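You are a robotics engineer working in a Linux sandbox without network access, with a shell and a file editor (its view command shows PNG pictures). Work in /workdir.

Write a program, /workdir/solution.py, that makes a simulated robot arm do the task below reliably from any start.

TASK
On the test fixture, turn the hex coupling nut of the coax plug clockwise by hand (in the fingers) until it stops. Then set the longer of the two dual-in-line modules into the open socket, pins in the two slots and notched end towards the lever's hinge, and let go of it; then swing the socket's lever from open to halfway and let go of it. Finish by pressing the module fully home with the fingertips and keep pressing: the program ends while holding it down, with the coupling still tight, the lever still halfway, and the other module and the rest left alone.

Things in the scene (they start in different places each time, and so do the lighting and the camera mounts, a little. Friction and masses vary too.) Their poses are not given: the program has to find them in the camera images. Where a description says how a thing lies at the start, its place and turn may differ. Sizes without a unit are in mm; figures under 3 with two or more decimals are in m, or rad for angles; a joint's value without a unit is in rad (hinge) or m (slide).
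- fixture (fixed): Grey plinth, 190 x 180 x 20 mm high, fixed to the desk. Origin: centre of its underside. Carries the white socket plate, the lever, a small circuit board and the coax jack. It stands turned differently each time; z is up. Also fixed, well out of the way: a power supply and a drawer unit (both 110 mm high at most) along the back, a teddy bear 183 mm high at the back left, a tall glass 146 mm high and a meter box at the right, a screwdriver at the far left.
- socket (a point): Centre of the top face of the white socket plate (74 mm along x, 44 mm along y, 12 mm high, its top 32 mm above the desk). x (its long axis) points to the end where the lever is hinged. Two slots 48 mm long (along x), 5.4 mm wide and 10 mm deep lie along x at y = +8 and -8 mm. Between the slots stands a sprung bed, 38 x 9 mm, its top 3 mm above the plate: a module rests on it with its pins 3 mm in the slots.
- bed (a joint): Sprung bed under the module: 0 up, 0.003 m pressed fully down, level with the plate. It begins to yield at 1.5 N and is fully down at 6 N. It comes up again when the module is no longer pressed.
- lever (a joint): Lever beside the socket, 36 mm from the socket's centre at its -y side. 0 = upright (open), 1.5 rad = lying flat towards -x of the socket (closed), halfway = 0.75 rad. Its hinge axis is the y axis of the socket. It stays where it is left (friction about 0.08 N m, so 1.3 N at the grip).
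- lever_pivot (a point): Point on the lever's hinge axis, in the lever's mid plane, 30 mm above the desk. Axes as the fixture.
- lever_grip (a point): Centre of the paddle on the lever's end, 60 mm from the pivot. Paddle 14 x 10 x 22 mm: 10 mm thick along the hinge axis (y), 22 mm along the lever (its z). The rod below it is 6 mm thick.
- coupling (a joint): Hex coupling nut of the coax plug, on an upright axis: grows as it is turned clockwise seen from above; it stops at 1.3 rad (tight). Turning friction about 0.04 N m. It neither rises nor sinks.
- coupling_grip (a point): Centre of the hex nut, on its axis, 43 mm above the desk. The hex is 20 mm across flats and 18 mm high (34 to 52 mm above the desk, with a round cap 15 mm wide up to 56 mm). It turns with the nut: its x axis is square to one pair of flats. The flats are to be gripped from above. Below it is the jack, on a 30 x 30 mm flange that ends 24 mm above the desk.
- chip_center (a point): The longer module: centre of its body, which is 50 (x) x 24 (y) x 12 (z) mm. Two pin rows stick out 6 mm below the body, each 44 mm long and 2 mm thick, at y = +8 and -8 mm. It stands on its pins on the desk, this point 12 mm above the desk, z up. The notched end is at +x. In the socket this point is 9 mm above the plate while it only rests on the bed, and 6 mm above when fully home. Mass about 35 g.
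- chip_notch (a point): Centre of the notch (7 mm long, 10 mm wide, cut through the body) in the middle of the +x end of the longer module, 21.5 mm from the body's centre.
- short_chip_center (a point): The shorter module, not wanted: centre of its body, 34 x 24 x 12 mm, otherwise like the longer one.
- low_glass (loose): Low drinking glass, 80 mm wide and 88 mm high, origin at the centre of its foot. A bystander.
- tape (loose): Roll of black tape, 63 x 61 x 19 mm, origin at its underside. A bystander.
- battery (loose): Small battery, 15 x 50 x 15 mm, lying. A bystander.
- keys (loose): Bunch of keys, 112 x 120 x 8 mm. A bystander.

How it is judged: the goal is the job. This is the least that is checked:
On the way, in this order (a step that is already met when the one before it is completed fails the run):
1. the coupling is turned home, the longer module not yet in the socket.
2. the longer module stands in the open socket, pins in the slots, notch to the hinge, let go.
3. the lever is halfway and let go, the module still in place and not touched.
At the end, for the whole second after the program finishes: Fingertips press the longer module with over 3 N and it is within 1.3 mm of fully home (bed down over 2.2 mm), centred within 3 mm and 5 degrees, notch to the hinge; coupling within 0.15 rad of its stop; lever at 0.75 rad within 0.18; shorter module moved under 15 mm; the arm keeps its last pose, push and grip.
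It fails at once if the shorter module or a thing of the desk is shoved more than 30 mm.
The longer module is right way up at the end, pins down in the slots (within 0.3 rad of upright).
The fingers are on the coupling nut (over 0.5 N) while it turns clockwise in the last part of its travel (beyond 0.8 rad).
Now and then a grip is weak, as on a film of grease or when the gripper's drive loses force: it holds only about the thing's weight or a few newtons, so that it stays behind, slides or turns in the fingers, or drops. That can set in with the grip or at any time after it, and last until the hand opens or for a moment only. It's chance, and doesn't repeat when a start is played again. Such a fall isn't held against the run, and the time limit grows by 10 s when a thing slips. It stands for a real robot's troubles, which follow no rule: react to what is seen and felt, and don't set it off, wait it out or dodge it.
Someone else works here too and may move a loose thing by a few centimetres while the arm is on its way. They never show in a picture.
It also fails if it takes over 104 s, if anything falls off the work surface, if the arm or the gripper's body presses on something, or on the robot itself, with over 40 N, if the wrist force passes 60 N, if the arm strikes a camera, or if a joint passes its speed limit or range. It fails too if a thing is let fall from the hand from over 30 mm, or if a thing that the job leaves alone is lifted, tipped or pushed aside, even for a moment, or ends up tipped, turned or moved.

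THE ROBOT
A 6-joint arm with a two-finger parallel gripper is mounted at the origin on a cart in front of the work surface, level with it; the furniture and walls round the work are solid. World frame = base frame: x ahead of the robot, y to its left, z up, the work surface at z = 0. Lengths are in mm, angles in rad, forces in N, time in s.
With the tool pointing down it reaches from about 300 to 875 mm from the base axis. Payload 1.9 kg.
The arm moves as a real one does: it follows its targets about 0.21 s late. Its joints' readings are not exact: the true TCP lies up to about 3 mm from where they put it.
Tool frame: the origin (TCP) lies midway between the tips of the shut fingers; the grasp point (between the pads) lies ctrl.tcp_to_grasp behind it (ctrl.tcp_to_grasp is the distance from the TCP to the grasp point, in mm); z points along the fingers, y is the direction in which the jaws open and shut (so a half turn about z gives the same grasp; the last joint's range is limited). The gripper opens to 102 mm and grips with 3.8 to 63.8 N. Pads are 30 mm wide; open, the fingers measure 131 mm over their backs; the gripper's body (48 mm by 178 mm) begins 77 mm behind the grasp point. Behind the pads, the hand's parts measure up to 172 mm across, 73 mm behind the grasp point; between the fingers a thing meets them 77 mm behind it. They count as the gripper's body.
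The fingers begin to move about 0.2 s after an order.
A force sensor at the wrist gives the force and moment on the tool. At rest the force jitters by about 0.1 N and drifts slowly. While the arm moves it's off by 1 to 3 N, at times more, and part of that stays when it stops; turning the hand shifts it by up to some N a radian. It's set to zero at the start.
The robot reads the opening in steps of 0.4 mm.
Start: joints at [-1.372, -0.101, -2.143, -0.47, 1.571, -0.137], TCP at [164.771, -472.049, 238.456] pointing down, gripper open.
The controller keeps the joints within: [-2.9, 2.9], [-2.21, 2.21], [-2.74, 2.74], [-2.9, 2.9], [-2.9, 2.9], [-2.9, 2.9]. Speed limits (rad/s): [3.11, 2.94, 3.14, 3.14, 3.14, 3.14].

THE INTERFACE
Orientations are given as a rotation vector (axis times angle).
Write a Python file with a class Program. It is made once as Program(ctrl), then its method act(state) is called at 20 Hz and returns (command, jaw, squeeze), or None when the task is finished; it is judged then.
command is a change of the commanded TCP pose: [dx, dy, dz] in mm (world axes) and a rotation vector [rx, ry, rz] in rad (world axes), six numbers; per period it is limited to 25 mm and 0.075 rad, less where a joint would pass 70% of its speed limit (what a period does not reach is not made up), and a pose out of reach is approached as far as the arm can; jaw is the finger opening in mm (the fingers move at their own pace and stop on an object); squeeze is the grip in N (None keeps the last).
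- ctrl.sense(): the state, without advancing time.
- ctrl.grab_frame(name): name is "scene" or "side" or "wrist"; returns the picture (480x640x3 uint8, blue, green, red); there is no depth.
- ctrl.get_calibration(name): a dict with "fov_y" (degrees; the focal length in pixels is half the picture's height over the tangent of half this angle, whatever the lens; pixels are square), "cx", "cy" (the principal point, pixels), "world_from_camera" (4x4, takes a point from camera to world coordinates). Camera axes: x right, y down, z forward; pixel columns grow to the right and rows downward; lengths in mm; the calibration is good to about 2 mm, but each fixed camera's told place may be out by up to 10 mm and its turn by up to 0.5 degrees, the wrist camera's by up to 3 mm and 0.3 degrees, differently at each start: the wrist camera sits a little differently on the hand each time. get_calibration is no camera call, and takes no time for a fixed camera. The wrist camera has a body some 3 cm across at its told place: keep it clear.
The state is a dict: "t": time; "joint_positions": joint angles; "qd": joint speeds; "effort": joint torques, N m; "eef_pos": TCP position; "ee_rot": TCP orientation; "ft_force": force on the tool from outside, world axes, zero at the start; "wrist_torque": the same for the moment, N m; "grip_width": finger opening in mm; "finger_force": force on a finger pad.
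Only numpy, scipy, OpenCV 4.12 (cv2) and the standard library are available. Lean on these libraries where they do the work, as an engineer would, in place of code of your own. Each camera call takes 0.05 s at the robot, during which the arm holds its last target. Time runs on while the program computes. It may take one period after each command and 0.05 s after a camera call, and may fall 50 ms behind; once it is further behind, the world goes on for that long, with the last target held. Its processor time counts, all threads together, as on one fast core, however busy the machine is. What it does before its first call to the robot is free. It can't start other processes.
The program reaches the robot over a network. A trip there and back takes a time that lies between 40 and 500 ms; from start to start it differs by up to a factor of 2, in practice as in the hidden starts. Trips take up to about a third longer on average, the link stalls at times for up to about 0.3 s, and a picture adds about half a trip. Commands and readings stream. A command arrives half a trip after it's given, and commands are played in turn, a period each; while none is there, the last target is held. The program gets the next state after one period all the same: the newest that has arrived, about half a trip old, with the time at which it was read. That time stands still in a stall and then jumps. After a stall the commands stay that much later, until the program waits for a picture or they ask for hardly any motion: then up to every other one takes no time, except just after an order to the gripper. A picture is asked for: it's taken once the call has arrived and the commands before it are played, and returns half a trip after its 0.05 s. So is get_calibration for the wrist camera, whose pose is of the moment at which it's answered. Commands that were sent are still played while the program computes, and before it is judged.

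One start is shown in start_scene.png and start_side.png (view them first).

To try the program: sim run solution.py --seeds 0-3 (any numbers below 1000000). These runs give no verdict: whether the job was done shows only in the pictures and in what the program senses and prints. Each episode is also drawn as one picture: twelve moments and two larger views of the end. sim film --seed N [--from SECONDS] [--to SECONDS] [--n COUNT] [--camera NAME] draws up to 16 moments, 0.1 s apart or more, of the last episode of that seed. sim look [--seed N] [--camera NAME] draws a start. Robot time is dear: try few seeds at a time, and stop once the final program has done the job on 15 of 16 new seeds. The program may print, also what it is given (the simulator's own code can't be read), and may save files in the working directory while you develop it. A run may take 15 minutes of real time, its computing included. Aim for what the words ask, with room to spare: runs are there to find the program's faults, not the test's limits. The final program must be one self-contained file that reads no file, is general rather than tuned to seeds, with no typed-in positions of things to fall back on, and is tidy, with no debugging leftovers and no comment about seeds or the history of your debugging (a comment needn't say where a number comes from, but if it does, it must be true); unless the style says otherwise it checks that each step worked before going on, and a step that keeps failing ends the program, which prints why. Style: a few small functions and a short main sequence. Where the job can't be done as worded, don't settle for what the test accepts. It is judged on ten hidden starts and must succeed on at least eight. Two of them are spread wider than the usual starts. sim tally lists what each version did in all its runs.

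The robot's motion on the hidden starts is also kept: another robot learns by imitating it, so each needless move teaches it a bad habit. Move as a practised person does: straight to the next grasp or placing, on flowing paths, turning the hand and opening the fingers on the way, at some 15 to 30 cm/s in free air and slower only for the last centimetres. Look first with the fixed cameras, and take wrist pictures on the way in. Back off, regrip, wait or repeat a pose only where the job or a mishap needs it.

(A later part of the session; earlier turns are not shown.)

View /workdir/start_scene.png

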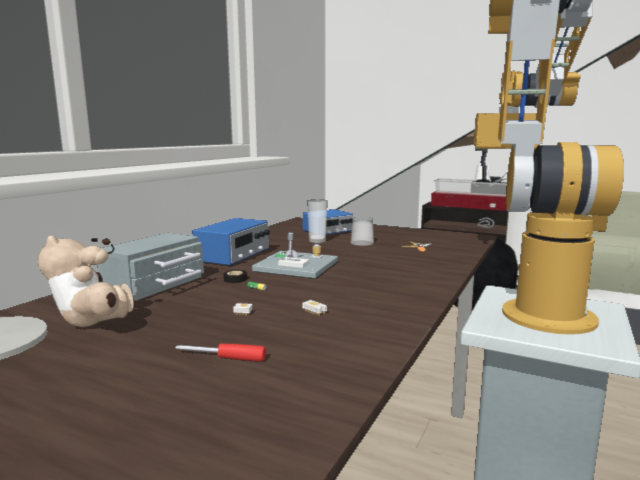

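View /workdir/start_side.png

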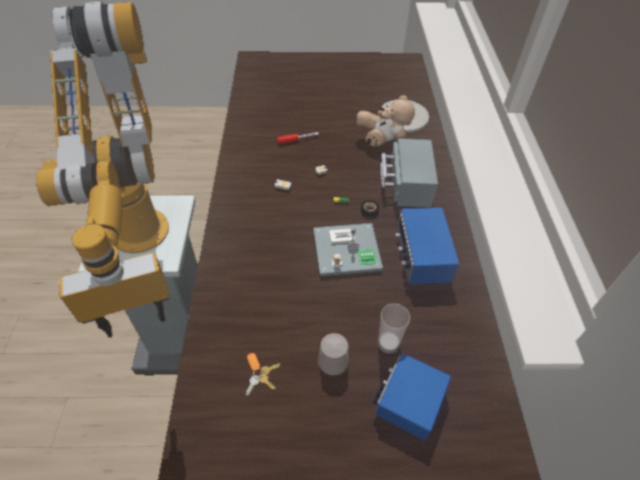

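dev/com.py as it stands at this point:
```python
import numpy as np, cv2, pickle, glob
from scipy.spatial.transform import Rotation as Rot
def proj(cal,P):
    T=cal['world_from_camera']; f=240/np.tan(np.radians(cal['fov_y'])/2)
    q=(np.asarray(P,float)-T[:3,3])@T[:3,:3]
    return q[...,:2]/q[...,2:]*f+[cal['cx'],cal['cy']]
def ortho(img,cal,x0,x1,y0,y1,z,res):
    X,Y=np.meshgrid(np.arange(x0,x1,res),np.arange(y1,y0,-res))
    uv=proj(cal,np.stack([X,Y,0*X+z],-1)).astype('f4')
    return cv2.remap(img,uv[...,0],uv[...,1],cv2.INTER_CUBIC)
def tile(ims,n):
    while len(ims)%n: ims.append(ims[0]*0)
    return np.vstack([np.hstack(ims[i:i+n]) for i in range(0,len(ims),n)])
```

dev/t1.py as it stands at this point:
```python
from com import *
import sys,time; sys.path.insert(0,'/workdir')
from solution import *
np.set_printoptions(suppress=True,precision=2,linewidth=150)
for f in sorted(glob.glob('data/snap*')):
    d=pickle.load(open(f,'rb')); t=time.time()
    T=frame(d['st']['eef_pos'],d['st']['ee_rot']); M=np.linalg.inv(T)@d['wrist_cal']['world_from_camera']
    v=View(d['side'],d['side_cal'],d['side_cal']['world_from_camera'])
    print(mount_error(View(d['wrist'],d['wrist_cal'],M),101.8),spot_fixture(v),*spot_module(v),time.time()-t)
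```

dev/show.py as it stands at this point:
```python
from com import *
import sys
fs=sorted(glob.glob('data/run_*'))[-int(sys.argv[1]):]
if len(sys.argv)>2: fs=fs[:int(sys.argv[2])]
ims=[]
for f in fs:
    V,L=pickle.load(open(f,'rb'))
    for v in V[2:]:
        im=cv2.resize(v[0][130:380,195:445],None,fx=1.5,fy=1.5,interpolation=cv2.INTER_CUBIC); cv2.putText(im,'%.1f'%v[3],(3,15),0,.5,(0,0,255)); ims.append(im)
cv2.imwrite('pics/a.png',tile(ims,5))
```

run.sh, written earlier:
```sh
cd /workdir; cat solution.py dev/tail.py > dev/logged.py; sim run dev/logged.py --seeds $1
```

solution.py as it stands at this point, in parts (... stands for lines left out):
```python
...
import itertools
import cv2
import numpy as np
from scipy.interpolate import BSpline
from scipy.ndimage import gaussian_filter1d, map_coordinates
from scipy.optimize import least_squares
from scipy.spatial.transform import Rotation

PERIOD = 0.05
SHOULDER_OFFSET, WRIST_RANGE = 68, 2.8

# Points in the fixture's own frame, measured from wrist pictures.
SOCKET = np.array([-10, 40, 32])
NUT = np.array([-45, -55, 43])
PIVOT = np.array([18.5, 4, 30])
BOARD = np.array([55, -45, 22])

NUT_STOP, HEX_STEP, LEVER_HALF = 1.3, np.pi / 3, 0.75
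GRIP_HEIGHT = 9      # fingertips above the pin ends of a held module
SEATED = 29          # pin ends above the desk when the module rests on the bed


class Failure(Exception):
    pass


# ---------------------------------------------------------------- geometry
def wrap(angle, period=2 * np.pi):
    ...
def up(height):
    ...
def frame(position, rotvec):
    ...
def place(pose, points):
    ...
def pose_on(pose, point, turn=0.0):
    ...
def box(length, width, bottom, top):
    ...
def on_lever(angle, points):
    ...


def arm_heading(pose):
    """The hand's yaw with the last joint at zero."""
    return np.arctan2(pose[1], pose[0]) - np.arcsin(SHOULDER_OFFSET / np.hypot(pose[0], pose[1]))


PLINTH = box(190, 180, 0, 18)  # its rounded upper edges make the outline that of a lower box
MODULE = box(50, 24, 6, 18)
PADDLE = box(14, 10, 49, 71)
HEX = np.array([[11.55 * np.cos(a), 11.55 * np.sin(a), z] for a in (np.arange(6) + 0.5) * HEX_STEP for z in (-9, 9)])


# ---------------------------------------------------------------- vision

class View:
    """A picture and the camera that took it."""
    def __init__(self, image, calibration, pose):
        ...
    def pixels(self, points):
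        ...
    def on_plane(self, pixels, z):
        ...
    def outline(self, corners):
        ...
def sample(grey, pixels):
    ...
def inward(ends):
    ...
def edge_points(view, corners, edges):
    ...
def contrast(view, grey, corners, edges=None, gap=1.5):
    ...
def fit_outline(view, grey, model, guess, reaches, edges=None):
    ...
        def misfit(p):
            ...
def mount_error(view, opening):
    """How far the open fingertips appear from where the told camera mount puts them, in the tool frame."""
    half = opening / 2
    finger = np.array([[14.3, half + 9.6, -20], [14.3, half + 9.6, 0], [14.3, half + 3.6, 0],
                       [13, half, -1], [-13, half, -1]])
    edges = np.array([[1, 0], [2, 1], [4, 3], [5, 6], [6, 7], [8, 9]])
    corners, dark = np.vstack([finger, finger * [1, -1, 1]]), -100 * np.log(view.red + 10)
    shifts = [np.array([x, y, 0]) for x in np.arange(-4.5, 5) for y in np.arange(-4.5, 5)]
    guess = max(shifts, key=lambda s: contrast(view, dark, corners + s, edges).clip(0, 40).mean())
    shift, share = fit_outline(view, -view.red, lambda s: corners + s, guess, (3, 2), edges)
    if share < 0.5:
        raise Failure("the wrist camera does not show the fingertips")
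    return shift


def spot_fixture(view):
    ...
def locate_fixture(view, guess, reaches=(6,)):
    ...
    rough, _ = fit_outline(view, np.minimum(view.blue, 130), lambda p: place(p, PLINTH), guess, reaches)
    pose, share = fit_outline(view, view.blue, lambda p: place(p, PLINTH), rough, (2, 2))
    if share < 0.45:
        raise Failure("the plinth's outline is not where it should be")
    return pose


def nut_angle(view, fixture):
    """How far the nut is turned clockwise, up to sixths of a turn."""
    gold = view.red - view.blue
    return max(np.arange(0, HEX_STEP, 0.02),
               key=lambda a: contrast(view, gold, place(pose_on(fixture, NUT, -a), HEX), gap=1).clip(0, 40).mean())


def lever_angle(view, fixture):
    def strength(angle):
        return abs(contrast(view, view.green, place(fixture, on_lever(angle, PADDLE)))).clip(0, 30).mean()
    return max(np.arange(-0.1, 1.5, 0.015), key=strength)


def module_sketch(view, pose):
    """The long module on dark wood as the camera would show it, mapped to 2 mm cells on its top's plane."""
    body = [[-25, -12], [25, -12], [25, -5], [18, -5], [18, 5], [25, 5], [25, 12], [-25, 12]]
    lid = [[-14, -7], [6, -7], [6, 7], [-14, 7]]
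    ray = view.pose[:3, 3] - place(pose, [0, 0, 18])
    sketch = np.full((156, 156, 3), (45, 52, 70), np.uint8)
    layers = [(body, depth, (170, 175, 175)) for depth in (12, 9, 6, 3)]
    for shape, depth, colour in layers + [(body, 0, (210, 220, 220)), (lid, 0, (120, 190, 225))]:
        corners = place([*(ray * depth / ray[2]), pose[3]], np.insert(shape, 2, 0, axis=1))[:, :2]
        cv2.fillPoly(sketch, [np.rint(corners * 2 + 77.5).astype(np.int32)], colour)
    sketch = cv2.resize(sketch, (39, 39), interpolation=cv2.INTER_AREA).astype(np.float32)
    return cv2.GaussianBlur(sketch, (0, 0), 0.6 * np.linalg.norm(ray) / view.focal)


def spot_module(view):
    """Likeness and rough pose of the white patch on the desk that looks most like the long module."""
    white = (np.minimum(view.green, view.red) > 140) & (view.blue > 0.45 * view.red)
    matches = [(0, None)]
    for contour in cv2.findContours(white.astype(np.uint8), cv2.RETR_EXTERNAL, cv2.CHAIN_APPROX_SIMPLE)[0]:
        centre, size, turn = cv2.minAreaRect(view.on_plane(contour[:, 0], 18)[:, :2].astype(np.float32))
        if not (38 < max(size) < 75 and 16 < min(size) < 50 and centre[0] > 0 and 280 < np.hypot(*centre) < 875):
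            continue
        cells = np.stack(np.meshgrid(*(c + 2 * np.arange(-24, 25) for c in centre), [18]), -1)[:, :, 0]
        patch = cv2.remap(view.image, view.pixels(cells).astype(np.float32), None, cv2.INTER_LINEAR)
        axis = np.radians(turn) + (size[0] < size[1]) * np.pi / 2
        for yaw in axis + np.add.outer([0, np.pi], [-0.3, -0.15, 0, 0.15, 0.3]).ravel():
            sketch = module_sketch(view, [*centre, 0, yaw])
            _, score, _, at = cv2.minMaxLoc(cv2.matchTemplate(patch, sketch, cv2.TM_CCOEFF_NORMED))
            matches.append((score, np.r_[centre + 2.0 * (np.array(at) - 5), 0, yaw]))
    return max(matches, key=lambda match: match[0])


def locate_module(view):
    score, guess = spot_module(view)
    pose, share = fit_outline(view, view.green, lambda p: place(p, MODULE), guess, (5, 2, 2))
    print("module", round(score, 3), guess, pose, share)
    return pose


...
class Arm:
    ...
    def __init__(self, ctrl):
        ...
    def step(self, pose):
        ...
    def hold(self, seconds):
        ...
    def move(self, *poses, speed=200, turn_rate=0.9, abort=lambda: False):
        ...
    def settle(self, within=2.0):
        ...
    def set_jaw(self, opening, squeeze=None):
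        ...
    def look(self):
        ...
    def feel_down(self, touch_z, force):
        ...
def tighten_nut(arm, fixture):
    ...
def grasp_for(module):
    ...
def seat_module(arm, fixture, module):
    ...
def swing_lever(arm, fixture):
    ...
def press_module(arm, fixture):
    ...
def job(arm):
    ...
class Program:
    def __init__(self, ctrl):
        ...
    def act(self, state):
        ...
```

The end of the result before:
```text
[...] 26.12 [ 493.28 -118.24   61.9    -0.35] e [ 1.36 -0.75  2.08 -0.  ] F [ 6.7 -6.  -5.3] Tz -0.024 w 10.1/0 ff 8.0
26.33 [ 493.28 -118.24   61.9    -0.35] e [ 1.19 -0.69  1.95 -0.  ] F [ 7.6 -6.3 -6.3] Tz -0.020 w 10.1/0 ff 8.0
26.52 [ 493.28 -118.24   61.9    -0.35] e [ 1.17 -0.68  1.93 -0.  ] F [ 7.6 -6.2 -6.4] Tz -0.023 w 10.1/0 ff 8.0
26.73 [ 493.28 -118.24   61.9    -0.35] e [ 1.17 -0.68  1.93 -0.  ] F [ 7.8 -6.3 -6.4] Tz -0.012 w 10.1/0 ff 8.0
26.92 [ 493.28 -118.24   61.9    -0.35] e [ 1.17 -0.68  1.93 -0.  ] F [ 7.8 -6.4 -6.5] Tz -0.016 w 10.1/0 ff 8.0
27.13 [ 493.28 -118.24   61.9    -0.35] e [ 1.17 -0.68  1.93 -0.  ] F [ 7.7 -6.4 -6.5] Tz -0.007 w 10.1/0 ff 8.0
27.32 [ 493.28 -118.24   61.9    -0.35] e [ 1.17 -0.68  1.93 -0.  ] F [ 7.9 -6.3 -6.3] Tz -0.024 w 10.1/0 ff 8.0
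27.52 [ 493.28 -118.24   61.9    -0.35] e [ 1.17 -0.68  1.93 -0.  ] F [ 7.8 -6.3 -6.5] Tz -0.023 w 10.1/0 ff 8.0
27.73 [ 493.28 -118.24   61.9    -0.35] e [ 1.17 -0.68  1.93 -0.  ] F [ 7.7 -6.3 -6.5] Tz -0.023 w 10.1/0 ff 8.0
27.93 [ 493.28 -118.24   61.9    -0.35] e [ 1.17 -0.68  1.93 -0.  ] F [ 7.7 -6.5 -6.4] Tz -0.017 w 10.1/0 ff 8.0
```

```bash
cd /workdir; cat > dev/t2.py <<'E'
from com import *
import sys,time; sys.path.insert(0,'/workdir')
from solution import *
np.set_printoptions(suppress=True,precision=3,linewidth=150)
NUT[:]=[-40,-58,43]
PAD=np.vstack([box(14,6,51,69),box(10,10,51,69),box(10,6,49,71)])
ims=[]
def draw(v,Ps,c,k=5,h=45):
    u=v.pixels(c).astype(int); im=cv2.resize(v.image[u[1]-h:u[1]+h,u[0]-h:u[0]+h].astype('u1'),None,fx=k,fy=k,interpolation=cv2.INTER_CUBIC)
    for P in Ps:
        q=((v.pixels(P)-u+h+.5)*k).astype(int)
        for a,b in v.outline(P): cv2.line(im,q[a].tolist(),q[b].tolist(),(0,0,255))
    ims.append(im)
for f,g in zip(sorted(glob.glob('data/run_*')),([513,-129.6,-3.8,-.346],[571,17.8,-3.7,.307])):
    V,L=pickle.load(open(f,'rb'))
    for i,v in enumerate(V):
        if i in(0,1,3,4): continue
        v=View(*v[:3]); fx=locate_fixture(v,g)
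        if i in (2,5):
            a=nut_angle(v,fx); m=lambda p:place(pose_on(fx,[p[0],p[1],43],-p[2]),HEX)
            p,q=fit_outline(v,v.red-v.blue,m,[-40,-58,a],(3,2)); print('nut',a,p,q)
            if i==2: draw(v,[m(p)],place(fx,NUT))
        A=np.arange(-.1,1.3,.01)
        s=[abs(contrast(v,v.green,place(fx,on_lever(a,PAD)))).clip(0,30).mean() for a in A]; a=A[np.argmax(s)]
        print('lever',a,np.array(s[::5]).round())
        draw(v,[place(fx,on_lever(a,PAD)),place(fx,on_lever(a,box(5,6,8,49)))],place(fx,on_lever(a,[0,0,40])),3,75)
cv2.imwrite('pics/a.png',tile(ims,4))
E
python3 dev/t2.py
```

View /workdir/pics/a.png

```text
nut 0.18 [-39.708 -58.443   0.234] 0.9629629629629629
lever 0.08999999999999989 [ 5.  6. 15. 18. 26. 16.  9.  7.  4.  6.  9.  7.  9. 11. 11. 13. 11. 11. 10.  9. 10. 10.  9.  8.  6.  3.  2.  2.]
nut 0.22 [-39.807 -58.397   0.253] 0.9166666666666666
lever -0.1 [27. 20. 18. 19. 21. 13. 16. 13.  9.  6.  4.  7.  5.  2.  2.  2.  1.  2.  2.  2.  2.  2.  2.  2.  2.  2.  2.  2.]
nut 0.1 [-39.881 -58.369   0.173] 0.9814814814814815
lever 0.13999999999999987 [ 3.  7.  6. 10. 15. 24. 12.  8.  4.  2.  1.  2.  3.  1.  5.  2.  3.  4.  6.  7.  8.  7.  7.  6.  4.  3.  2.  2.]
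nut 0.26 [-40.039 -58.508   0.245] 0.8833333333333333
lever 0.12999999999999987 [15. 15. 14. 17. 22. 24. 14. 16. 11.  8.  7.  5.  2.  4.  3.  4.  1.  1.  1.  1.  1.  1.  1.  1.  1.  1.  1.  1.]
lever 0.7399999999999997 [ 8. 11.  8.  7.  6.  7.  6.  5.  7.  7.  8.  9. 11. 12. 13. 20. 26. 29. 20. 13. 12. 11. 10. 10.  8.  6.  5.  6.]
```

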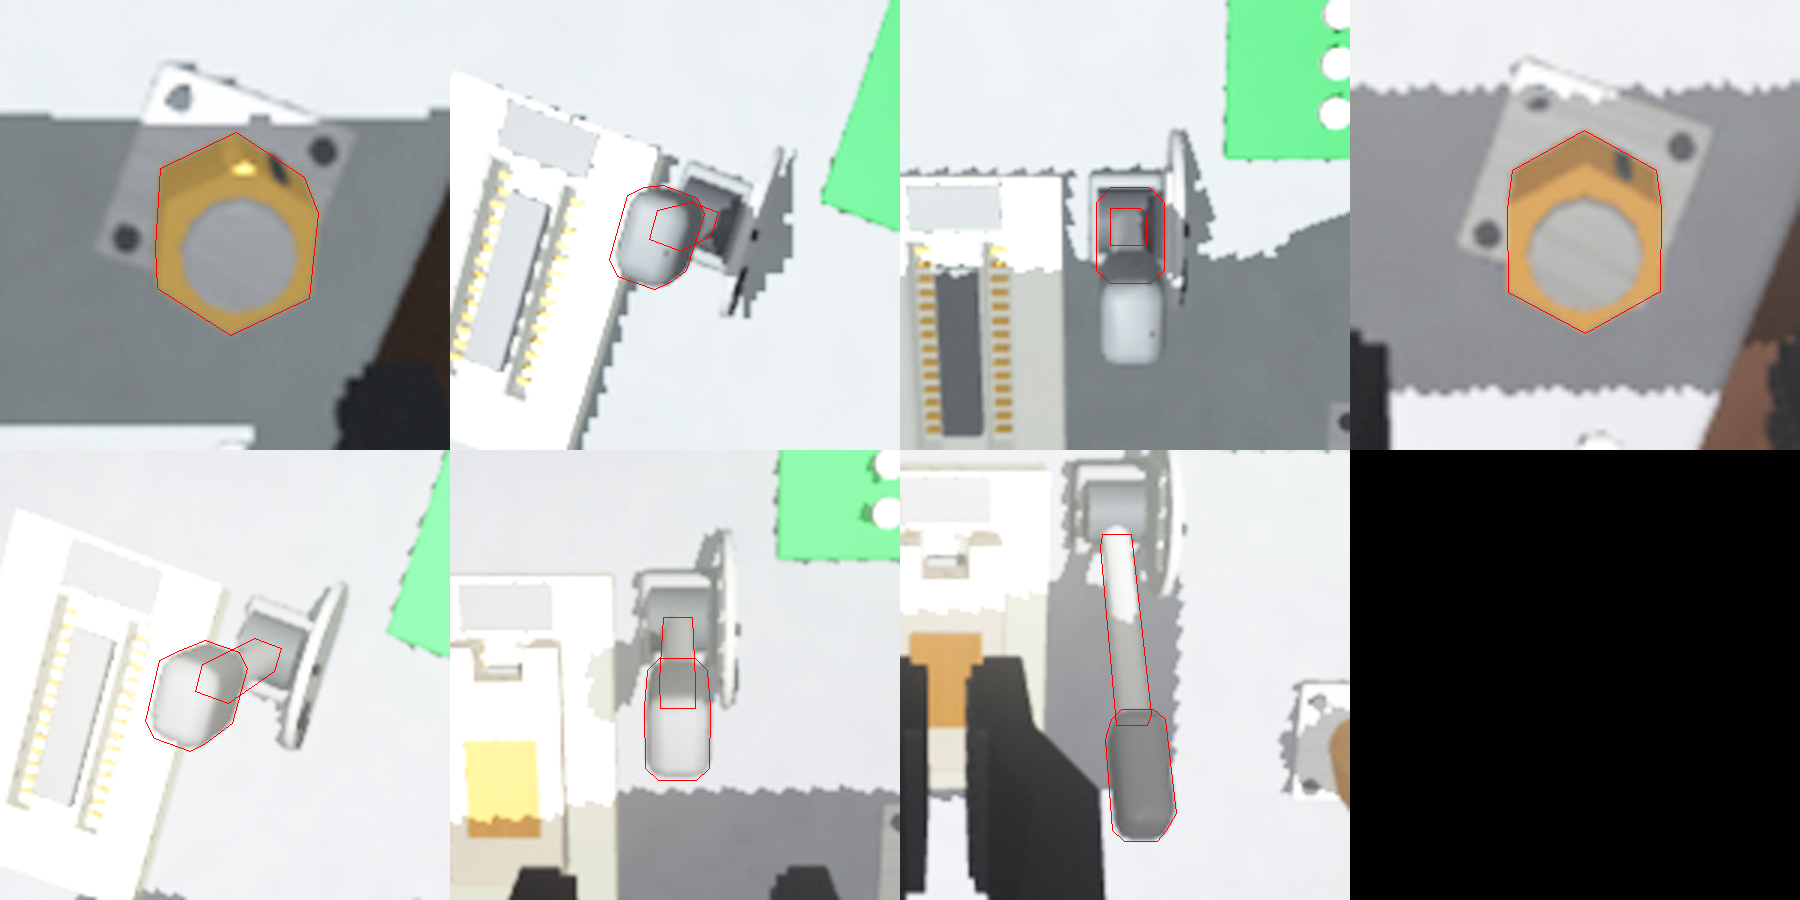

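```bash
cd /workdir; cat > dev/edit1.py <<'E'
s=open('solution.py').read()
def rep(a,b):
    global s
    assert s.count(a)==1,a
    s=s.replace(a,b)
rep("NUT = np.array([-45, -55, 43])","NUT = np.array([-40, -58, 43])")
rep("PLINTH = box(190, 180, 0, 18)","PLINTH = box(190, 180, 0, 17)")
rep("PADDLE = box(14, 10, 49, 71)\n","LID = box(20, 14, 17.9, 18) - [4, 0, 0]\nPADDLE = np.vstack([box(14, 4, 52, 68), box(8, 10, 52, 68), box(8, 4, 49, 71), box(11.5, 7.5, 50.2, 69.8)])\n")
rep("half = opening / 2\n","half = opening / 2 + 0.3\n")
rep("white = (np.minimum(view.green, view.red) > 140) & (view.blue > 0.45 * view.red)","white = (view.green > 125) & (view.green > 0.85 * view.red) & (view.red > 0.85 * view.green)")
a=s.index("def nut_angle"); b=s.index("def module_sketch")
s=s[:a]+'''def locate_nut(view, fixture):
    """The nut's centre in the fixture's frame, and how far it is turned clockwise, up to sixths of a turn."""
    def hexagon(p):
        return place(pose_on(fixture, [p[0], p[1], NUT[2]], -p[2]), HEX)

    gold = view.red - view.blue
    guess = max(([*NUT[:2], a] for a in np.arange(0, HEX_STEP, 0.05)),
                key=lambda p: contrast(view, gold, hexagon(p)).clip(0, 60).mean())
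    (x, y, angle), share = fit_outline(view, gold, hexagon, guess, (3, 2))
    print("nut", x, y, angle, share)
    if share < 0.5:
        raise Failure("the coupling nut is not recognised")
    return np.array([x, y, NUT[2]]), angle


def lever_angle(view, fixture):
    """The angle at which the paddle's outline stands out best."""
    def strength(angle):
        return abs(contrast(view, view.green, place(fixture, on_lever(angle, PADDLE)))).clip(0, 20).mean()

    return max(np.arange(0, 1.3, 0.015), key=strength)


'''+s[b:]
s=s[:s.index("def locate_module")]+'''def module_on_desk(view, desk_z):
    """Exact pose of the long module by its outline against the desk, or None."""
    likeness, guess = spot_module(view)
    print("spot", likeness, guess)
    if likeness < 0.6:
        return None
    (x, y, yaw, length), share = fit_outline(
        view, view.green, lambda p: place([p[0], p[1], desk_z, p[2]], box(p[3], 24, 6, 18)),
        [*guess[[0, 1, 3]], 50], (5, 2, 2))
    print("desk", x, y, yaw, length, share)
    return np.array([x, y, desk_z, yaw]) if share > 0.6 and abs(length - 50) < 4 else None


def module_by_lid(view, guess, free_height=False):
    """Pose of the module by its gold lid, which also shows against the white socket, or None."""
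    gold, lids = view.red - view.blue, []
    for contour in cv2.findContours((gold > 50).astype(np.uint8), cv2.RETR_LIST, cv2.CHAIN_APPROX_SIMPLE)[0]:
        outline = view.on_plane(contour[:, 0], guess[2] + 18)[:, :2].astype(np.float32)
        centre, size, turn = cv2.minAreaRect(outline)
        if 16 < max(size) < 24 and 10 < min(size) < 17 and cv2.contourArea(outline) > 0.75 * np.prod(size):
            yaw = guess[3] + wrap(np.radians(turn) + (size[0] < size[1]) * np.pi / 2 - guess[3], np.pi)
            lids.append(pose_on([*centre, guess[2], yaw], -LID.mean(0) * [1, 1, 0]))
    if not lids:
        return None
    start, free = min(lids, key=lambda lid: np.linalg.norm(lid[:2] - guess[:2])), np.array([1, 1, free_height, 1])
    change, share = fit_outline(view, gold, lambda p: place(start + p * free, LID), np.zeros(4), (3, 2))
    return start + change * free if share > 0.6 else None


def offset(pose, other):
    """A pose as seen from another."""
    return np.r_[place([0, 0, 0, -other[3]], pose[:3] - other[:3]), wrap(pose[3] - other[3])]


def is_seated(module, fixture):
    error = offset(module, pose_on(fixture, SEAT))
    print("seated?", error)
    return bool(np.all(abs(error) < [2.8, 2.2, 2.5, 0.09]))


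# ---------------------------------------------------------------- the arm

class Arm:
    """Motion and sensing. Methods that take time are generators of one command per period."""

    def __init__(self, ctrl):
        self.ctrl, self.state = ctrl, ctrl.sense()
        self.target, self.jaw, self.squeeze = self.pose, self.width, 10
        self.lens = self.mount = self.pictured_at = None

    @property
    def pose(self):
        x_axis = Rotation.from_rotvec(self.state["ee_rot"]).apply([1, 0, 0])
        return np.r_[self.state["eef_pos"], np.arctan2(x_axis[1], x_axis[0])]

    @property
    def width(self):
        return self.state["grip_width"]

    def calibrate_camera(self):
        """Find where the wrist camera sits relative to the fingertips."""
        self.lens = self.ctrl.get_calibration("wrist")
        told = np.linalg.inv(frame(self.state["eef_pos"], self.state["ee_rot"])) @ self.lens["world_from_camera"]
        error = mount_error(View(self.ctrl.grab_frame("wrist"), self.lens, told), self.width)
        print("mount", error)
        self.mount = frame(-error, np.zeros(3)) @ told

    def step(self, pose):
        change, self.target = pose - self.target, np.array(pose, float)
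        yield np.r_[change[:3], 0, 0, change[3]], self.jaw, self.squeeze

    def move(self, *poses, speed=200, jaw=None, abort=lambda: False):
        """Flow to the last pose, rounding off the ones before it; jaw is taken up halfway."""
        points, degree = np.array([self.target, *poses]), min(len(poses), 2)
        knots = np.r_[[0] * degree, np.linspace(0, 1, len(points) - degree + 1), [1] * degree]
        path = BSpline(knots, points, degree)(np.linspace(0, 1, 100))
        legs = np.diff(path, axis=0)
        clock = np.cumsum([0, *np.maximum(np.linalg.norm(legs[:, :3], axis=1) / speed, abs(legs[:, 3]) / TURN_RATE)])
        count = int(np.hypot(clock[-1], 0.4) / PERIOD) + 1
        for u in np.arange(1, count + 1) / count:
            if abort():
                return
            if jaw is not None and u > 0.5:
                self.jaw = jaw
            yield from self.step([np.interp(clock[-1] * u * u * (3 - 2 * u), clock, axis) for axis in path.T])

    def settle(self, within=2.0):
        """Wait until the hand has caught up with its target."""
        for _ in range(80):
            error = offset(self.pose, self.target)
            if np.linalg.norm(error[:3]) < within and abs(error[3]) < within / 100:
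                return
            yield from self.step(self.target)
        raise Failure("the arm does not reach its target")

    def grip(self, size, squeeze):
        """Shut the fingers once the hand is there. Tells whether they hold a thing of that size."""
        yield from self.settle()
        self.jaw, self.squeeze, widths = 0, squeeze, [self.width]
        for _ in range(40):
            yield from self.step(self.target)
            widths.append(self.width)
            if self.width < size - 3 or (self.width < size + 2 and self.state["finger_force"] > 0.1
                                         and np.ptp(widths[-2:]) < 0.5):
                break
        return abs(self.width - size) < 3

    def release(self, opening):
        self.jaw = opening
        for _ in range(60):
            yield from self.step(self.target)
            if self.width > opening - 2.5:
                return
        raise Failure("the fingers do not open")

    def look(self):
        """A wrist picture from the pose the hand is coming to."""
        yield from self.settle()
        before, image, self.state = self.pose, self.ctrl.grab_frame("wrist"), self.ctrl.sense()
        self.pictured_at = self.pose + 0.2 * np.r_[before[:3] - self.pose[:3], 0]  # the picture precedes its reply
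        return View(image, self.lens, frame(self.pictured_at[:3], self.state["ee_rot"]) @ self.mount)

    def press(self, touch, force):
        """Sink to the pose where the sprung bed should be felt, and on until it pushes back with the force.

        The arm is stiff and its readings late, so the target never leads the hand by more than the spring has left.
        """
        zero, pushes = self.state["ft_force"][2], [0, 0]

        def push():
            pushes.append(self.state["ft_force"][2] - zero)
            return np.median(pushes[-3:])

        yield from self.move(np.r_[touch[:2], self.target[2], touch[3]], touch, speed=50, abort=lambda: push() > 3.5)
        for _ in range(160):
            felt = push()
            if felt > force or self.pose[2] < touch[2] - 5:
                break
            lowest = self.pose[2] - 0.5 - np.clip((5.5 - felt) / 1.5, 0, 2.3)
            least = 0.3 * PERIOD * (self.pose[2] - self.target[2] < 1.5)
            yield from self.step(self.target - up(np.clip(self.target[2] - lowest, least, 6 * PERIOD)))
        print("press", felt, self.pose[2] - touch[2])
        return felt > force


# ---------------------------------------------------------------- the job

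def survey(ctrl):
    """Rough poses of the fixture and the long module from the side camera."""
    lens = ctrl.get_calibration("side")
    view = View(ctrl.grab_frame("side"), lens, lens["world_from_camera"])
    likeness, module = spot_module(view)
    if likeness < 0.8:
        raise Failure("the long module is not in sight")
    return spot_fixture(view), module


def turn_to_stop(arm, travel):
    """Turn the gripped nut until its stop is felt: after the travel, or else a sixth of a turn later."""
    zero, start = arm.state["wrist_torque"][2], arm.target

    def tight():
        return arm.state["wrist_torque"][2] - zero > STOP_TORQUE

    for turn in (travel, travel + HEX_STEP):
        yield from arm.move(start - [0, 0, 0, turn], abort=tight)
        while not tight() and wrap(arm.pose[3] - start[3] + turn) > -0.12 and arm.target[3] > start[3] - turn - 0.3:
            yield from arm.step(arm.target - [0, 0, 0, 0.15 * PERIOD])
        print("turn", turn, wrap(start[3] - arm.pose[3]), arm.width, arm.state["wrist_torque"][2] - zero, arm.state["ft_force"])
        if tight() or arm.width > 21.5:
            break
    return tight()


def tighten_nut(arm, fixture):
    """Returns the fixture's exact pose."""
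    arm.jaw, above = 40, pose_on(fixture, NUT + [-8, 0, 50], 0.35)
    yield from arm.move(above + up(70), above)
    for attempt in range(TRIES):
        view = yield from arm.look()
        fixture = locate_fixture(view, fixture, (30, 10, 4))
        print("fixture", fixture)
        centre, angle = locate_nut(view, fixture)
        expected = 0.9 if attempt else 0.35
        angle = expected + wrap(angle - expected, HEX_STEP)
        grip = pose_on(fixture, centre - [0, 0, 5], HEX_STEP / 2 - angle)
        yield from arm.move(grip + up(45), grip, speed=100)
        tight = (yield from arm.grip(20.5, 20)) and (yield from turn_to_stop(arm, NUT_STOP - angle))
        yield from arm.release(40)
        if tight:
            return fixture
        print("The nut slipped in the fingers; gripping it again.")
        above = pose_on(fixture, NUT + [-8, 0, 50])
        yield from arm.move(arm.target + up(45), above)
    raise Failure("the coupling nut does not come to its stop")


def grasp_for(module):
    """Hand pose for the module (across its width where the wrist allows), the hand's turn on it, and the span."""
    heading = arm_heading(module)
    facing = wrap(module[3] - heading)
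    turn = 0 if abs(facing) < WRIST_RANGE else -np.sign(facing) * np.pi / 2
    return np.r_[module[:3], heading + facing + turn] + up(GRIP_HEIGHT), turn, 50 if turn else 24


def near_fixture(pose, fixture, margin):
    return bool(np.all(abs(offset(pose, fixture)[:2]) < PLINTH[-1, :2] + margin))


def find_module(arm, fixture, module):
    """Go over the module's rough pose and locate it, from higher up if it is not there."""
    height = 0
    for _ in range(TRIES):
        grip, _, span = grasp_for(module)
        above = np.r_[grip[:2], height or (120 if near_fixture(module, fixture, 0) else 75), grip[3]]
        rise = np.clip(np.linalg.norm(above[:2] - arm.target[:2]) - 60, 0, 55)
        lift = 110 + rise if near_fixture(arm.target, fixture, 0) else above[2]
        yield from arm.move(np.r_[arm.target[:2], lift, arm.target[3]], above + up(rise), above,
                            jaw=100 if height else span + 26)
        view = yield from arm.look()
        seen = module_on_desk(view, fixture[2])
        if seen is None:
            seen = module_by_lid(view, np.r_[module[:2], fixture[2] + SEAT[2], module[3]], free_height=True)
        if seen is not None and not height:
            return seen
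        module, height = (module, max(height + 60, 170)) if seen is None else (seen, 0)
    raise Failure("the long module is not found standing on its pins")


def carry_to_socket(arm, fixture, module):
    """Pick the module up, stand it in the socket and let go. Returns where it was lost, or None."""
    grip, turn, span = grasp_for(module)
    arm.jaw = span + (10 if near_fixture(module, fixture, 0) else 26)
    yield from arm.move(np.r_[grip[:2], arm.target[2], grip[3]], grip, speed=110)
    if not (yield from arm.grip(span, 10)):
        yield from arm.release(span + 10)
        return module

    def dropped():
        return arm.width < span - 3

    above = pose_on(fixture, SEAT + [0, 0, GRIP_HEIGHT + 18], turn)
    yield from arm.move(grip + up(45), pose_on(fixture, SEAT + [0, 15, GRIP_HEIGHT + 28], turn), above, abort=dropped)
    if dropped():
        return arm.pose - [0, 0, arm.pose[2], turn]
    view = yield from arm.look()
    seat = pose_on(locate_fixture(view, fixture), SEAT)
    nominal = arm.pictured_at - [0, 0, GRIP_HEIGHT, turn]
    held = module_by_lid(view, nominal)
    print("seat", seat, "held", None if held is None else (offset(held, nominal), offset(module_by_lid(view, nominal, True), nominal)))
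    if dropped():
        return seat
    if held is not None and np.linalg.norm(held[:2] - nominal[:2]) > 2:
        held = module_by_lid(view, nominal, free_height=True)
    held = nominal if held is None else held
    yield from arm.press(np.r_[arm.pictured_at[:3] + seat[:3] - held[:3], seat[3] + turn], 1.6)
    yield from arm.release(span + 5.5)
    return None


def seat_module(arm, fixture, module):
    """Ends with the hand over the fixture, and returns the picture that shows the module seated."""
    lookout = pose_on(fixture, [-25, 25, 112])
    for _ in range(TRIES):
        module = yield from find_module(arm, fixture, module)
        module = None if is_seated(module, fixture) else (yield from carry_to_socket(arm, fixture, module))
        if module is not None:
            print("The module slipped from the fingers; fetching it again.")
            continue
        rise = np.r_[arm.target[:2], max(arm.target[2], 105), arm.target[3]]
        yield from arm.move(rise, lookout + up(8), lookout, speed=150, jaw=30)
        view = yield from arm.look()
        seen_fixture = locate_fixture(view, fixture)
        seat = pose_on(seen_fixture, SEAT)
        module = module_by_lid(view, seat)
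        if module is not None:
            print("free", offset(module_by_lid(view, seat, True), seat))
        if module is not None and is_seated(module, seen_fixture):
            return view, seen_fixture
        print("The module does not stand in the slots; setting it again.")
        module = seat if module is None else module
    raise Failure("the module cannot be stood in the socket")


def swing_lever(arm, fixture, view):
    """Ends with the fingers shut above the module."""
    angle, above_module = lever_angle(view, fixture), pose_on(fixture, SEAT + [0, 0, 66])
    for _ in range(TRIES):
        print("lever", angle)
        arc = [pose_on(fixture, on_lever(a, [0, 0, 60])) - up(9) for a in np.linspace(angle, LEVER_HALF, 8)]
        arm.jaw = 30
        yield from arm.move(np.r_[arc[0][:2], arm.target[2], arc[0][3]] + up(10), arc[0] + up(25), arc[0], speed=110)
        if (yield from arm.grip(10, 8)):
            yield from arm.move(*arc[1:], speed=45)
            yield from arm.settle(4)
        yield from arm.release(22)
        yield from arm.move(arm.target + up(45), above_module + up(12), above_module, speed=130, jaw=0)
        angle = lever_angle((yield from arm.look()), fixture)
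        if abs(angle - LEVER_HALF) < 0.09:
            print("lever", angle)
            return
        print("The lever is not halfway; gripping it again.")
    raise Failure("the lever does not stay halfway")


def press_module(arm, fixture):
    top = pose_on(fixture, SEAT + [0, 0, 18])
    if not (yield from arm.press(top, 8)) or arm.pose[2] > top[2]:
        raise Failure("the module does not go down on its bed")


def job(arm):
    arm.calibrate_camera()
    fixture, module = survey(arm.ctrl)
    fixture = yield from tighten_nut(arm, fixture)
    view, fixture = yield from seat_module(arm, fixture, module)
    yield from swing_lever(arm, fixture, view)
    yield from press_module(arm, fixture)
    print("Done: holding the module down.")


'''+s[s.index("class Program"):]
rep("SOCKET = np.array([-10, 40, 32])","SEAT = np.array([-10, 40, 29])  # the pin ends of a module resting on the bed")
rep("SEATED = 29          # pin ends above the desk when the module rests on the bed\n","STOP_TORQUE = 0.17\n")
rep("PERIOD = 0.05\n","PERIOD, TURN_RATE, TRIES = 0.05, 0.9, 4\n")
open('solution.py','w').write(s)
E
python3 dev/edit1.py; python3 dev/t1.py | cut -c1-100; sh dev/run.sh 0-3; python3 dev/show.py 4
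```

View /workdir/pics/a.png

```text
[-1.21  2.27 -0.64] [ 511.71 -123.92    0.     -0.34] 0.9845086336135864 [597.89 385.37   0.     4.8
[-0.72 -0.56 -0.19] [578.91  14.61   0.     0.31] 0.9847176671028137 [618.81 231.48   0.     4.55] 0
[-1.41  2.08  0.59] [515.69 -34.58   0.    -0.28] 0.993161141872406 [607.58 313.59   0.     2.26] 0.
[ 0.54  1.43 -0.74] [558.15 -74.24   0.     0.06] 0.9813811182975769 [578.05 299.87   0.     1.78] 0
[2.66 2.26 1.5 ] [608.36 -83.36   0.    -0.14] 0.9885108470916748 [512.81 149.81   0.     3.89] 0.15
[0.85 1.46 2.86] [619.09 -51.79   0.    -0.29] 0.9817282557487488 [659.77 266.23   0.     4.78] 0.10
[ 0.33  2.34 -1.83] [507.42 -34.02   0.    -0.09] 0.9860351085662842 [447.92 299.79   0.     0.22] 0
[ 0.21  0.7  -0.31] [548.44  24.39   0.    -0.19] 0.9799332618713379 [531.48 220.12   0.     4.61] 0
[ 0.66  2.78 -0.46] [ 496.03 -161.92    0.      0.2 ] 0.9920963048934937 [375.55 327.61   0.     0.5
[ 0.05  0.61 -0.39] [ 643.97 -159.93    0.      0.2 ] 0.9896478652954102 [477.1  224.01   0.     3.2
[-1.54 -0.61  1.95] [610.27 -53.86   0.    -0.25] 0.9843950867652893 [510.1  247.84   0.     1.6 ] 0
[-1.62  2.63  1.08] [505.37 -15.12   0.    -0.32] 0.9874041676521301 [375.7  309.64   0.     4.94] 0
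seed 0: ran (28.64 s, 0.47 s of it while the program computed)
  peaks (forces smoothed over 0.04 s; joint_speed as a share of its limit): {'wrist_N': 12.1, 'joint_speed': 0.38}
  printed:
    mount [-1.218  2.268 -0.594]
    fixture [ 513.229 -129.496   -1.825   -0.346]
    nut -39.371908487320646 -58.261522892594385 0.23243769625700633 0.9629629629629629
    turn 1.0675623037429938 1.0707889787032183 19.855 0.33238242790292627 [1.586 4.603 3.965]
    spot 0.8197890520095825 [602.717 379.949   0.      4.838]
    desk 602.3418562905684 379.7888259918178 4.8258775064773305 50.538957536499325 0.9411764705882353
    seated? [-78.729 469.351 -29.     -1.112]
    seat [517.304 -88.98   27.543  -0.345] held None
    press 1.666516808274161 -0.26083759742721924
    free [ 3.682 -1.037 11.811 -0.002]
    seated? [ 0.582 -0.566  0.     0.016]
    lever 0.09
    lever 0.6749999999999999
    press 8.104957730095311 -3.4206630287525144
    Done: holding the module down.
seed 1: ran (30.82 s, 0.53 s of it while the program computed)
  peaks (forces smoothed over 0.04 s; joint_speed as a share of its limit): {'wrist_N': 19.94, 'joint_speed': 0.52}
  printed:
    mount [-0.714 -0.552 -0.217]
    fixture [571.464  18.078  -1.726   0.307]
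    nut -39.499792459095936 -58.22586913259745 0.17559463959057275 0.9818181818181818
    turn 1.1244053604094273 1.1291633912030106 19.855 0.2743165622014981 [-9.107  4.413 15.031]
    spot 0.8997197151184082 [612.151 238.516   0.      4.547]
    desk 620.2355692888601 282.8264647155729 4.536479390856953 -36.00757456097448 0.16923076923076924
    seated? [114.546 155.231 -16.908  -2.056]
    The module slipped from the fingers; fetching it again.
    spot 0.9049830436706543 [612.444 240.197   0.      4.541]
    desk 612.7530693432976 240.72472686669732 4.534516019468216 49.48484569369852 0.9411764705882353
    seated? [116.56  159.804 -29.     -2.055]
    seat [549.521  52.473  27.332   0.308] held None
    press 1.9881859714451562 0.19618321723631027
    free [ 2.225 -0.95   7.547  0.005]
    seated? [ 0.069 -0.572  0.     0.016]
    lever 0.135
    lever 0.6749999999999999
    press 8.249721513725707 -3.2803077281661004
    Done: holding the module down.
seed 2: ran (34.28 s, 0.32 s of it while the program computed)
  peaks (forces smoothed over 0.04 s; joint_speed as a share of its limit): {'wrist_N': 14.49, 'joint_speed': 0.39}; upsets: ['chip was moved 19 mm at 10.6 s']
  printed:
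    mount [-1.452  2.062  0.663]
    fixture [502.268 -50.25   -2.172  -0.297]
    nut -39.698258247769964 -58.05204272637989 0.06919993735774439 0.9464285714285714
    turn 1.2308000626422557 1.2356459640414519 19.855 0.20245738653036313 [7.997 7.598 0.232]
    spot 0.8521629571914673 [613.08  287.195   0.      2.256]
    desk 613.0298820373442 287.08348685011254 2.252676252343113 50.21942740962179 0.92
    seated? [ 17.193 314.979 -29.      2.55 ]
    seat [503.92   -8.943  28.174  -0.297] held None
    press 1.6773089775087282 -1.078196538999741
    free [ 1.852 -0.363  5.038 -0.003]
    seated? [ 0.38  -0.062  0.    -0.   ]
    lever 0.015
    The lever is not halfway; gripping it again.
    lever 0.6599999999999999
    lever 0.72
    press 8.153756241345095 -3.5120036315704724
    Done: holding the module down.
seed 3: ran (32.86 s, 0.42 s of it while the program computed)
  peaks (forces smoothed over 0.04 s; joint_speed as a share of its limit): {'wrist_N': 17.49, 'joint_speed': 0.38}; upsets: ['chip was moved 25 mm at 10.0 s']
  printed:
    mount [ 0.636  1.51  -0.978]
    fixture [547.044 -74.609  -1.698   0.049]
    nut -39.34329435311906 -58.23977910275383 0.1315546445847257 0.9821428571428571
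    turn 1.1684453554152743 1.179045714680096 19.855 0.2764327785671461 [-3.931  6.784 12.957]
    spot 0.7861674427986145 [553.752 332.29    0.      1.778]
    desk 553.7523803710938 332.29022216796875 1.7783025318856298 50.0 0.7090909090909091
    seated? [ 36.755 366.074 -29.      1.729]
    seat [534.749 -35.82   27.377   0.048] held None
    press 1.9588579004736648 0.2653532777111707
    free [ 2.868 -0.811 11.307 -0.008]
    seated? [-0.121 -0.033  0.     0.026]
    lever 0.105
    The lever is not halfway; gripping it again.
    lever 0.6599999999999999
    lever 0.735
    press 8.205854107764115 -3.3391658086841147
    Done: holding the module down.
seed 0 drawn, picture: /workdir/pics/film_21_0.png
seed 1 drawn, picture: /workdir/pics/film_21_1.png
seed 2 drawn, picture: /workdir/pics/film_21_2.png
seed 3 drawn, picture: /workdir/pics/film_21_3.png
4 run
```

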